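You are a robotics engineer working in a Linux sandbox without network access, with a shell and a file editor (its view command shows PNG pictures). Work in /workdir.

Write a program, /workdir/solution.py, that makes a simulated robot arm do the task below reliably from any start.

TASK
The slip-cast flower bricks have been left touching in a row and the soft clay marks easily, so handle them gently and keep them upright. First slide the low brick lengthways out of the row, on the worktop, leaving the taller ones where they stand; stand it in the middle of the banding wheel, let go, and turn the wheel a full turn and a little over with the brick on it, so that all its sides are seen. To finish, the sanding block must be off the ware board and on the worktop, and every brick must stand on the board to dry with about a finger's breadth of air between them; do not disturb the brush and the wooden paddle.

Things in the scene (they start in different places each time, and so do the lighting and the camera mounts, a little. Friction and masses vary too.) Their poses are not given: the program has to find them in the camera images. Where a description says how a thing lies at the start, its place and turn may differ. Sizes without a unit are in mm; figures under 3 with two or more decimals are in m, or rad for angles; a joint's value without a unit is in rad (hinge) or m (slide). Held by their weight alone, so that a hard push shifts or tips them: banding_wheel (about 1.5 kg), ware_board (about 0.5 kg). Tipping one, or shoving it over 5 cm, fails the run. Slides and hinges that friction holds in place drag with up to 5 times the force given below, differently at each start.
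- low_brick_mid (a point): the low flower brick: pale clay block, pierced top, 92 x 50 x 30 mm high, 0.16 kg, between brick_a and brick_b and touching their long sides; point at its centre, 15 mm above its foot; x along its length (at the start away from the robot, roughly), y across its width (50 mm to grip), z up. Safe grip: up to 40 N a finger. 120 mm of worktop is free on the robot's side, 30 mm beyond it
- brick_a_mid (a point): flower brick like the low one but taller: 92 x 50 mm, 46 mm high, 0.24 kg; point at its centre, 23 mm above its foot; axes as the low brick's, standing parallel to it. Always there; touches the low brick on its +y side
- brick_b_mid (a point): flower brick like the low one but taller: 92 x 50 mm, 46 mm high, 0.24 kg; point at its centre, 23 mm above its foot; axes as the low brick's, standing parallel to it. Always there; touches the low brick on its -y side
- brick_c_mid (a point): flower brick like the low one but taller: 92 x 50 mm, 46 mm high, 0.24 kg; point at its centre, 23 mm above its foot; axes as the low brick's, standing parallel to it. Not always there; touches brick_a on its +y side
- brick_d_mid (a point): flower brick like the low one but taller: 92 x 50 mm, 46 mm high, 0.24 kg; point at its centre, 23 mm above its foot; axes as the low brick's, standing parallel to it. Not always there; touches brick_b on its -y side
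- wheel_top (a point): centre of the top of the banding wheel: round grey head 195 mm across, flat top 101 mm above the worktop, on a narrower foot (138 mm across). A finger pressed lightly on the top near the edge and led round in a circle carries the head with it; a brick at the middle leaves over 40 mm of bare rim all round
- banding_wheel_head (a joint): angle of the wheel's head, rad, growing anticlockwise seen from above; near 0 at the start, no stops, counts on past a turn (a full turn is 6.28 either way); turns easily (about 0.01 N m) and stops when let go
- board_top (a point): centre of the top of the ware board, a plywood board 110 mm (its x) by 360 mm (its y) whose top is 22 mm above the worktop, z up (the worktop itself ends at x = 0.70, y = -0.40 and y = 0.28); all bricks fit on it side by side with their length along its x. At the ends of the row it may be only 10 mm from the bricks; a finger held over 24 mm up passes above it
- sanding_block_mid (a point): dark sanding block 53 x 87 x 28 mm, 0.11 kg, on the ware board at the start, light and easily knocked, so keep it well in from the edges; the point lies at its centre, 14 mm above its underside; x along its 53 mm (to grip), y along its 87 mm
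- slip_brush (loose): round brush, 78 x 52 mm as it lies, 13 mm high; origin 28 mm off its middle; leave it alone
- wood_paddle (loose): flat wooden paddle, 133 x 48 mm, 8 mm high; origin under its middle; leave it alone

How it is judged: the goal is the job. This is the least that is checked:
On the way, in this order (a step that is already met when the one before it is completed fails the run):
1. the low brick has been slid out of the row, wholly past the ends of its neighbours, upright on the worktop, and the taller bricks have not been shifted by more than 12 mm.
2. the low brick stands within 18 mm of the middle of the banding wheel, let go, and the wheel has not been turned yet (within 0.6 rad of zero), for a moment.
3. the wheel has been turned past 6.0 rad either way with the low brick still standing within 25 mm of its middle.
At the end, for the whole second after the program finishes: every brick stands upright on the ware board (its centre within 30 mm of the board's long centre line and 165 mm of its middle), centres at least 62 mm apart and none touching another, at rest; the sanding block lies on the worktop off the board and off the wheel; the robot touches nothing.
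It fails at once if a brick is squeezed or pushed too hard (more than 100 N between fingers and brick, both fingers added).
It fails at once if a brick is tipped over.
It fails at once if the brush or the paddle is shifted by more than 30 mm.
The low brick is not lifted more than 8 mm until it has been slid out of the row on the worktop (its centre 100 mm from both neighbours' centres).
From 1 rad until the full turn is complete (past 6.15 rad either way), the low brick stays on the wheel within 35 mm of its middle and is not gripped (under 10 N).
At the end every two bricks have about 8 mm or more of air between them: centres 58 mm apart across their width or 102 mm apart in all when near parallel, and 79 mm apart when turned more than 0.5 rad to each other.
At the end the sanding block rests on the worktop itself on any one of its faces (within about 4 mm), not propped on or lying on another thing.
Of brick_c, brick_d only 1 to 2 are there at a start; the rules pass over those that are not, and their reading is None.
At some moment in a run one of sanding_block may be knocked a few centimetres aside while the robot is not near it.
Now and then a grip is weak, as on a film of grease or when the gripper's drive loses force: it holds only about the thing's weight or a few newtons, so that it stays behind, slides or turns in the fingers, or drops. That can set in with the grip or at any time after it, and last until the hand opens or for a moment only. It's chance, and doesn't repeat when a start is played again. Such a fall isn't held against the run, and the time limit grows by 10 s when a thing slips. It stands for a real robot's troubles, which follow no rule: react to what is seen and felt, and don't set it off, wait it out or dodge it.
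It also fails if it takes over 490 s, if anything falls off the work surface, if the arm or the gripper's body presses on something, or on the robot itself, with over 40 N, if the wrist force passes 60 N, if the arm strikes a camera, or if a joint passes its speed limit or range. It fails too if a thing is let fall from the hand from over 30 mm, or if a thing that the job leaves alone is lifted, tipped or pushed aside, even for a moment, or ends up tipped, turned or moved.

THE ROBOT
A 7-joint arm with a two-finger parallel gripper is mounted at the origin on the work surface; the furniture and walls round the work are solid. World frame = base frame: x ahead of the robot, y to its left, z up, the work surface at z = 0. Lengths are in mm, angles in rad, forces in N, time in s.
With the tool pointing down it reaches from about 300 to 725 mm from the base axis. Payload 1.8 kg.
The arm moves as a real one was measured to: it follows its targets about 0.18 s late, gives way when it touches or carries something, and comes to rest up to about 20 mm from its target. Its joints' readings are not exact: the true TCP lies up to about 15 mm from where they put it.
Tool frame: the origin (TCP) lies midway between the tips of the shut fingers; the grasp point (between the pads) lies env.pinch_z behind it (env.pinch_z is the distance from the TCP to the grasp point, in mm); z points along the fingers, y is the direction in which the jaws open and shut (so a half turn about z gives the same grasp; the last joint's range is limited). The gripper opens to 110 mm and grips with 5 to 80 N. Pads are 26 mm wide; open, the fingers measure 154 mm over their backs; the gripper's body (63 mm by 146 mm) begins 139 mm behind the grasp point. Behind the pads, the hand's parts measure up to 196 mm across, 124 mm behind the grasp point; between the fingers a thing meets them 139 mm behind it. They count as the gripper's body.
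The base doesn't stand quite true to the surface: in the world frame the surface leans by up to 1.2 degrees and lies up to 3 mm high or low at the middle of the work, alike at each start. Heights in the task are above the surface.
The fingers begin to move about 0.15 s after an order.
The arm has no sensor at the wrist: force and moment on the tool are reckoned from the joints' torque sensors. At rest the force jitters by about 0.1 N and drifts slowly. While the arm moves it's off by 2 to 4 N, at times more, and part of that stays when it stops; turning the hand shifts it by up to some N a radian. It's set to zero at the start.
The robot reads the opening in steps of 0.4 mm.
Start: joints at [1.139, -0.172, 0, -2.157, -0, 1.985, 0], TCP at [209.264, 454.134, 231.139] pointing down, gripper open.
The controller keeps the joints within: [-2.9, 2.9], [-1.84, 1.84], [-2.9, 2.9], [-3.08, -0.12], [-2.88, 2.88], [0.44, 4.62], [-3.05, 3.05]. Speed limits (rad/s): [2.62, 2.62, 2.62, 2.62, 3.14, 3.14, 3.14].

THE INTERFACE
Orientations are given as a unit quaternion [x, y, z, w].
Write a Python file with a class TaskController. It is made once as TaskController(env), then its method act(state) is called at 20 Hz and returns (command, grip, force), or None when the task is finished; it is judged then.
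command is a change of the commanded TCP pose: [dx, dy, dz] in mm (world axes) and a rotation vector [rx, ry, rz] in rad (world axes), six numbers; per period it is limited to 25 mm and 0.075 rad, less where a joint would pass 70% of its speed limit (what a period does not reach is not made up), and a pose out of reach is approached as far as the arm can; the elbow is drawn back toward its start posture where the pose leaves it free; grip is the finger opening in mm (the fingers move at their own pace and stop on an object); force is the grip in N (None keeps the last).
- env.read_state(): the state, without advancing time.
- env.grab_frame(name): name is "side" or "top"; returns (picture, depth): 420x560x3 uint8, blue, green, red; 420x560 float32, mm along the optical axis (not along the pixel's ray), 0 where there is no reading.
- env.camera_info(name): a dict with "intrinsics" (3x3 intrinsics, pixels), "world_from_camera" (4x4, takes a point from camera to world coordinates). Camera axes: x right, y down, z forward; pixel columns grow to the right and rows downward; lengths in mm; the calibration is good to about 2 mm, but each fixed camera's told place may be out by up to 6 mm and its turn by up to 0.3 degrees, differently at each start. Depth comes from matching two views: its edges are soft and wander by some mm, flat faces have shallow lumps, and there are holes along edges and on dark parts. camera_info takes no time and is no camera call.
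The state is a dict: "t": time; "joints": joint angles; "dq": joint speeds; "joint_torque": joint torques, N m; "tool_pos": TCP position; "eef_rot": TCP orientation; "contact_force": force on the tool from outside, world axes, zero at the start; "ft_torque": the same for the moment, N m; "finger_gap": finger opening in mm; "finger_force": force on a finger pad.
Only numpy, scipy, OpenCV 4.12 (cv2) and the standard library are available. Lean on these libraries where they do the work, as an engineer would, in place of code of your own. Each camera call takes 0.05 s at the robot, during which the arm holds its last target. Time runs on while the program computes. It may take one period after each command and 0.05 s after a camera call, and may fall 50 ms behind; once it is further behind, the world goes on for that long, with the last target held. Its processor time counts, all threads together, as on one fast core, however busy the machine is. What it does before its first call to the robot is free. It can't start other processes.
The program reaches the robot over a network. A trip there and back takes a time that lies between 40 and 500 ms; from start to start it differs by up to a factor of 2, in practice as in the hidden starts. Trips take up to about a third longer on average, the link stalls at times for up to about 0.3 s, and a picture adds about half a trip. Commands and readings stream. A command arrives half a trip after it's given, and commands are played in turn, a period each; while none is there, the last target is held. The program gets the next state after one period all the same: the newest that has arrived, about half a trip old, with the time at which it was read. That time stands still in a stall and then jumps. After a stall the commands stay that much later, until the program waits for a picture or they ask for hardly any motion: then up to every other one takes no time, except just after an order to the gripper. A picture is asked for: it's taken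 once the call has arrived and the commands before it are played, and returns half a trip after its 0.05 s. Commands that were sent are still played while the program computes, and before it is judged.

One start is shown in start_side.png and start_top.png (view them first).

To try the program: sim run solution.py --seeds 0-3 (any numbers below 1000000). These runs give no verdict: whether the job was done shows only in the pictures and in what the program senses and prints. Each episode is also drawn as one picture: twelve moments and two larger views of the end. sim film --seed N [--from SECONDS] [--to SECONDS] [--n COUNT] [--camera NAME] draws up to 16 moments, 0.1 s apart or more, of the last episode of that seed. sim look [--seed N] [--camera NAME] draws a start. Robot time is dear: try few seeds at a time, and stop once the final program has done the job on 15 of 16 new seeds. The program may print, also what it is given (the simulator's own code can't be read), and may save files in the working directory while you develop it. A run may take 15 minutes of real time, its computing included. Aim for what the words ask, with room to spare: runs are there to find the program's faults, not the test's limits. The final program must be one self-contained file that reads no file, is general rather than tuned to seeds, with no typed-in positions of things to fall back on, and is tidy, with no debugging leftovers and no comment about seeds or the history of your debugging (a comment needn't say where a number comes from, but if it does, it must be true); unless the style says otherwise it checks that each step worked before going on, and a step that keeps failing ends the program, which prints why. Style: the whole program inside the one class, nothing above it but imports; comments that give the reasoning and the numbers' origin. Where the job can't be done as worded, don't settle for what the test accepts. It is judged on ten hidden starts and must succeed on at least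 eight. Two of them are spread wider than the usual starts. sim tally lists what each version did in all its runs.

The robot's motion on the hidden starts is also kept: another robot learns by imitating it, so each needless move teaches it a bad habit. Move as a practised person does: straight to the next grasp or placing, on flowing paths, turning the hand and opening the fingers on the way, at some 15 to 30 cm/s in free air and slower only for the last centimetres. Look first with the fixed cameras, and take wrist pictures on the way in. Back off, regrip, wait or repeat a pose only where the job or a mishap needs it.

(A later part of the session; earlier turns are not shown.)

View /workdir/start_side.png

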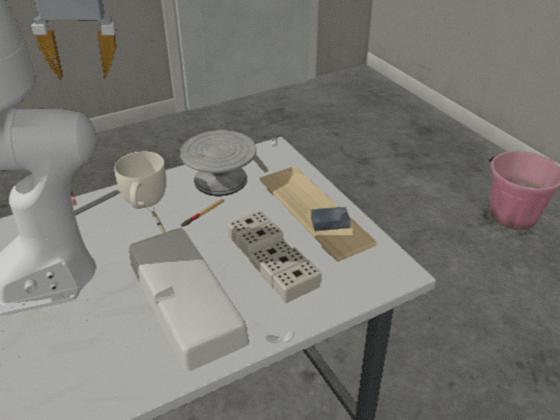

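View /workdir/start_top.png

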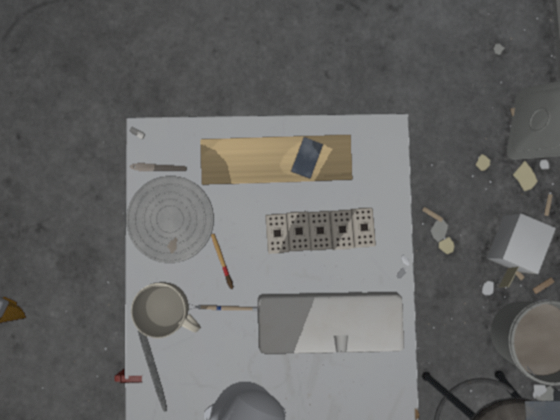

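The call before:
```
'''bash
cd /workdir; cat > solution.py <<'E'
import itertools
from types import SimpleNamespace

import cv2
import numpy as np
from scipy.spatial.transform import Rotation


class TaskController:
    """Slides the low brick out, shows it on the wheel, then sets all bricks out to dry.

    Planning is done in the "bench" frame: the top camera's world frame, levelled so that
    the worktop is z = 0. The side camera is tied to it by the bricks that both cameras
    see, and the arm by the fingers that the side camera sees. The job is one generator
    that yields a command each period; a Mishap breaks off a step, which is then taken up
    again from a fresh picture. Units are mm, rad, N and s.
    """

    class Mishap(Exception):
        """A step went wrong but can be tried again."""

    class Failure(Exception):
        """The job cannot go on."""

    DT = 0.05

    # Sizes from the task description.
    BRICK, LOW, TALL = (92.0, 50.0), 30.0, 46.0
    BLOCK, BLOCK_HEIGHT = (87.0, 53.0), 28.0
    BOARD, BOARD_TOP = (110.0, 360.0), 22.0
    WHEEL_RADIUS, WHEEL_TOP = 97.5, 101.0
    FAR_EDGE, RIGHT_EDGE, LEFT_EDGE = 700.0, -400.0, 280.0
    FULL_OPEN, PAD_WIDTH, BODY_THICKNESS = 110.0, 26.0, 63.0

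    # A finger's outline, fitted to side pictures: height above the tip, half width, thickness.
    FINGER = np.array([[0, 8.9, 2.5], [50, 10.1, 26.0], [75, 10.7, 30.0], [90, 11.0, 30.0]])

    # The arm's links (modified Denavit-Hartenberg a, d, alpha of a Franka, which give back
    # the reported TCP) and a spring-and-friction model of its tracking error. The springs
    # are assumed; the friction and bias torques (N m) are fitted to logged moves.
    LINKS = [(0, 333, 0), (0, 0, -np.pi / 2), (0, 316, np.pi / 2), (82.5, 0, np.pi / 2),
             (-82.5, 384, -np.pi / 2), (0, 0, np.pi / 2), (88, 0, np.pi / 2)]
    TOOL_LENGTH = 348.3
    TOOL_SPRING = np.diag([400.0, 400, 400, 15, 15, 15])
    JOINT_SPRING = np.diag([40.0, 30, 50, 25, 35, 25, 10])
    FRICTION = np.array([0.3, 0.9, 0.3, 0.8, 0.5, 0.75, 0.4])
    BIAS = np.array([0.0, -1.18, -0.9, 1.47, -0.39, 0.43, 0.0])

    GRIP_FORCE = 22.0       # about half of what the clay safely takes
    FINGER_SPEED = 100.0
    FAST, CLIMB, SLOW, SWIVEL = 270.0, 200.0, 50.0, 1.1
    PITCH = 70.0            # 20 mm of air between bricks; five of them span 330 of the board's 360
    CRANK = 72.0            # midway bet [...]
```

View /workdir/m.png

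```text
0.46 wheel [556.2 162.9] board [ 620.7 -131.    22. ] -0.03 block [ 619.2 -130.7   50. ] 0.0 low [ 476.  -137.4   30. ] -0.027 [28.2 44.7 45.3 45.4] room 152.0 44.0 (array([ 358., -130.]), 0.0) [  -50.3 -1003.4]
0.31 wheel [556.  163.2] board [ 620.8 -131.    22. ] -0.03 block [ 619.4 -130.8   50. ] 0.0 low [ 476.  -137.4   30. ] -0.023 [31.2 45.5 46.  46.3] room 156.0 44.0 (array([ 358., -106.]), 0.0) [  -51.  -1004.7]
0.31 wheel [483.8 119.6] board [ 616.5 -157.3   22. ] -0.009 block [ 614.3 -152.2   50. ] 0.02 low [ 484.8 -216.1   30. ] 0.055 [33.7 41.5 43.4 44.5] room 168.0 32.0 (array([354., -34.]), 0.0) [ -40.4 -986.3]
0.30 wheel [484.1 119.6] board [ 616.5 -157.2   22. ] -0.009 block [ 614.5 -152.3   50. ] 0.02 low [ 484.6 -216.2   30. ] 0.055 [31.3 42.1 42.7 46. ] room 168.0 32.0 (array([ 356., -248.]), 0.0) [ -38.9 -986.3]
0.35 wheel [532.8 161.8] board [ 641.4 -153.    22. ] -0.025 block [ 625.9 -234.1   50. ] -0.04 low [ 499.8 -245.8   30. ] 0.095 [30.5 43.7 43.7 46.5 47.2] room 168.0 38.0 (array([500., -26.]), 0.0) [ -18.1 -997.3]
0.34 wheel [533.  161.5] board [ 641.7 -153.    22. ] -0.029 block [ 625.9 -234.1   50. ] -0.04 low [ 499.7 -245.7   30. ] 0.095 [28.2 41.7 44.3 44.7 47.2] room 168.0 38.0 (array([502., -26.]), 0.0) [ -18.2 -997.1]
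0.35 wheel [520.4 113.5] board [ 637.9 -151.3   22. ] -0.034 block [ 630.1 -256.7   50. ] -0.38 low [ 500.8 -201.6   30. ] -0.055 [26.7 43.1 43.5 43.6 43.7] room 168.0 34.0 (array([ 368., -150.]), 0.0) [  -46.8 -1006.3]
0.40 wheel [519.9 113.3] board [ 638.  -151.3   22. ] -0.034 block [ 629.9 -256.6   50. ] -0.38 low [ 500.7 -201.8   30. ] -0.055 [29.6 43.3 44.8 45.  45.7] room 168.0 34.0 (array([ 366., -174.]), 0.0) [  -50.3 -1010.4]
0.36 wheel [557.4 142.1] board [ 629.5 -145.    22. ] -0.032 block [ 616.  -139.2   48.4] 0.22 low [ 486.5 -221.    30. ] -0.156 [30.9 44.  44.5 48.3] room 168.0 40.0 (array([488., -50.]), 0.0) [ -55.  -989.9]
0.38 wheel [557.4 142. ] board [ 629.6 -145.    22. ] -0.032 block [ 616.  -139.2   50. ] 0.22 low [ 486.5 -221.    30. ] -0.156 [31.2 44.6 45.3 47.1] room 168.0 40.0 (array([488., -50.]), 0.0) [ -52.2 -990.1]
0.37 wheel [557.8 146.8] board [ 622.6 -155.2   22. ] -0.049 block [ 608.9 -104.    50. ] -0.1 low [417.5 -87.7  30. ] -0.075 [28.8 43.4 45.3 46.1 46.9] room 102.0 106.0 (array([ 480., -296.]), 0.0) [ -15.6 -998.5]
0.37 wheel [558. 147.] board [ 622.6 -155.2   22. ] -0.049 block [ 609.  -104.1   50. ] -0.1 low [417.4 -87.9  30. ] -0.075 [30.6 44.4 45.7 46.6 47.5] room 100.0 106.0 (array([ 480., -296.]), 0.0) [ -15.1 -998.9]
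0.30 wheel [498.1  93.5] board [ 628.9 -178.8   22. ] -0.027 block [ 628.5 -166.3   50. ] 0.02 low [ 490.6 -190.6   30. ] -0.086 [30.5 43.5 43.6 46. ] room 168.0 36.0 (array([366., -78.]), 0.0) [  -44.5 -1010.6]
0.30 wheel [498.4  93.7] board [ 628.9 -178.9   22. ] -0.027 block [ 628.2 -166.1   50. ] 0.02 low [ 490.6 -190.6   30. ] -0.086 [32.2 43.  43.2 45.9] room 168.0 38.0 (array([366., -78.]), 0.0) [  -45.7 -1009.2]
0.36 wheel [467.8 139.6] board [ 628.  -126.1   22. ] 0.013 block [ 623.5 -213.3   50. ] 0.27 low [ 474.4 -196.    30. ] -0.088 [31.1 44.  45.3 45.7 46.1] room 158.0 54.0 (array([356., -38.]), 0.0) [  -39.8 -1019.6]
0.37 wheel [468.  139.5] board [ 628.1 -126.1   22. ] 0.013 block [ 623.6 -213.5   50. ] 0.27 low [ 474.5 -196.1   30. ] -0.088 [31.5 44.  44.5 45.5 46.5] room 156.0 54.0 (array([356., -50.]), 0.0) [  -41.7 -1020.1]
[98.3 80.7 61.2 40.6 19.5  7.   2.3]
[413.7 246.5 198.8] True [-1.9 10.8 -5.4] [415.1 257.9 197.6] 4
[474.4  49.8 160.9] True [ 0.2 11.1 -5.2] [477.1  61.3 159.4] 4
[ 490.3 -165.8   88.2] True [ 3.8 11.6 -7.6] [ 495.5 -153.9   84.8] 0
[ 496.5 -295.5   86.9] True [ 3.3  8.6 -6.7] [ 501.2 -286.7   84.7] 1
[ 637.2 -244.1   96.5] True [ 4.3 10.2 -7.1] [ 643.1 -233.6   91.4] 0
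[641.  -45.4  94.8] True [ 2.9 11.5 -5.8] [645.4 -33.6  90.4] 3
[565.7 175.8 154.4] True [ 1.1 13.4 -6.6] [569.2 189.6 149.7] 4
[ 400.1 -148.1   86.3] False [0. 0. 0.] [ 401.5 -147.9   91.9] 1
[ 400.4 -147.3   86.1] True [ 3.2 11.3 -6.5] [ 404.9 -135.7   85.1] 0
[ 395.  -148.3   36.1] True [ 2.1  9.8 -4. ] [ 397.6 -138.4   37.7] 0
[ 396.3 -148.5   -1.5] True [ 1.5  8.3 -3.3] [ 397.7 -140.2    0.8] 1
[622.6 147.8 166. ] True [ 0.1 10.5 -3.9] [625.3 158.7 163.2] 4
[106.9  92.8  74.5  57.7  33.5  14.    4.7   1.6]
[413.7 246.5 198.8] True [-7.4 15.9 -6.1] [409.8 263.3 197.9] 4
[474.3  49.8 160.8] True [ -3.7  20.3 -10.7] [473.4  70.7 155.1] 4
[ 490.3 -165.8   88.2] True [ -1.8  19.2 -11.9] [ 489.9 -146.3   82. ] 1
[ 496.5 -295.5   86.9] True [  0.6  20.4 -15.2] [ 498.6 -274.7   77.9] 0
[ 637.2 -244.1   96.5] True [  2.   21.6 -16.5] [ 640.8 -222.1   83.4] 1
[641.  -45.4  94.8] True [ -2.4  19.1 -11.5] [640.2 -25.9  85.8] 4
[565.7 175.8 154.4] True [ -4.7  19.5 -10.9] [563.6 196.  146.3] 4
[ 400.1 -148.2   86.3] False [0. 0. 0.] [ 401.6 -147.8   93.5] 1
[ 400.4 -147.3   86.1] True [-3.9 16.4 -6.9] [ 397.9 -130.5   86.4] 1
[ 395.1 -148.3   36.1] True [-3.8 17.9 -8.2] [ 391.8 -130.2   35.2] 2
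[ 396.3 -148.4   -1.5] True [-5.1 17.1 -8.1] [ 391.  -131.4   -2.3] 2
[622.6 147.7 166. ] True [ -4.1  18.9 -10. ] [621.3 167.3 158. ] 4
```

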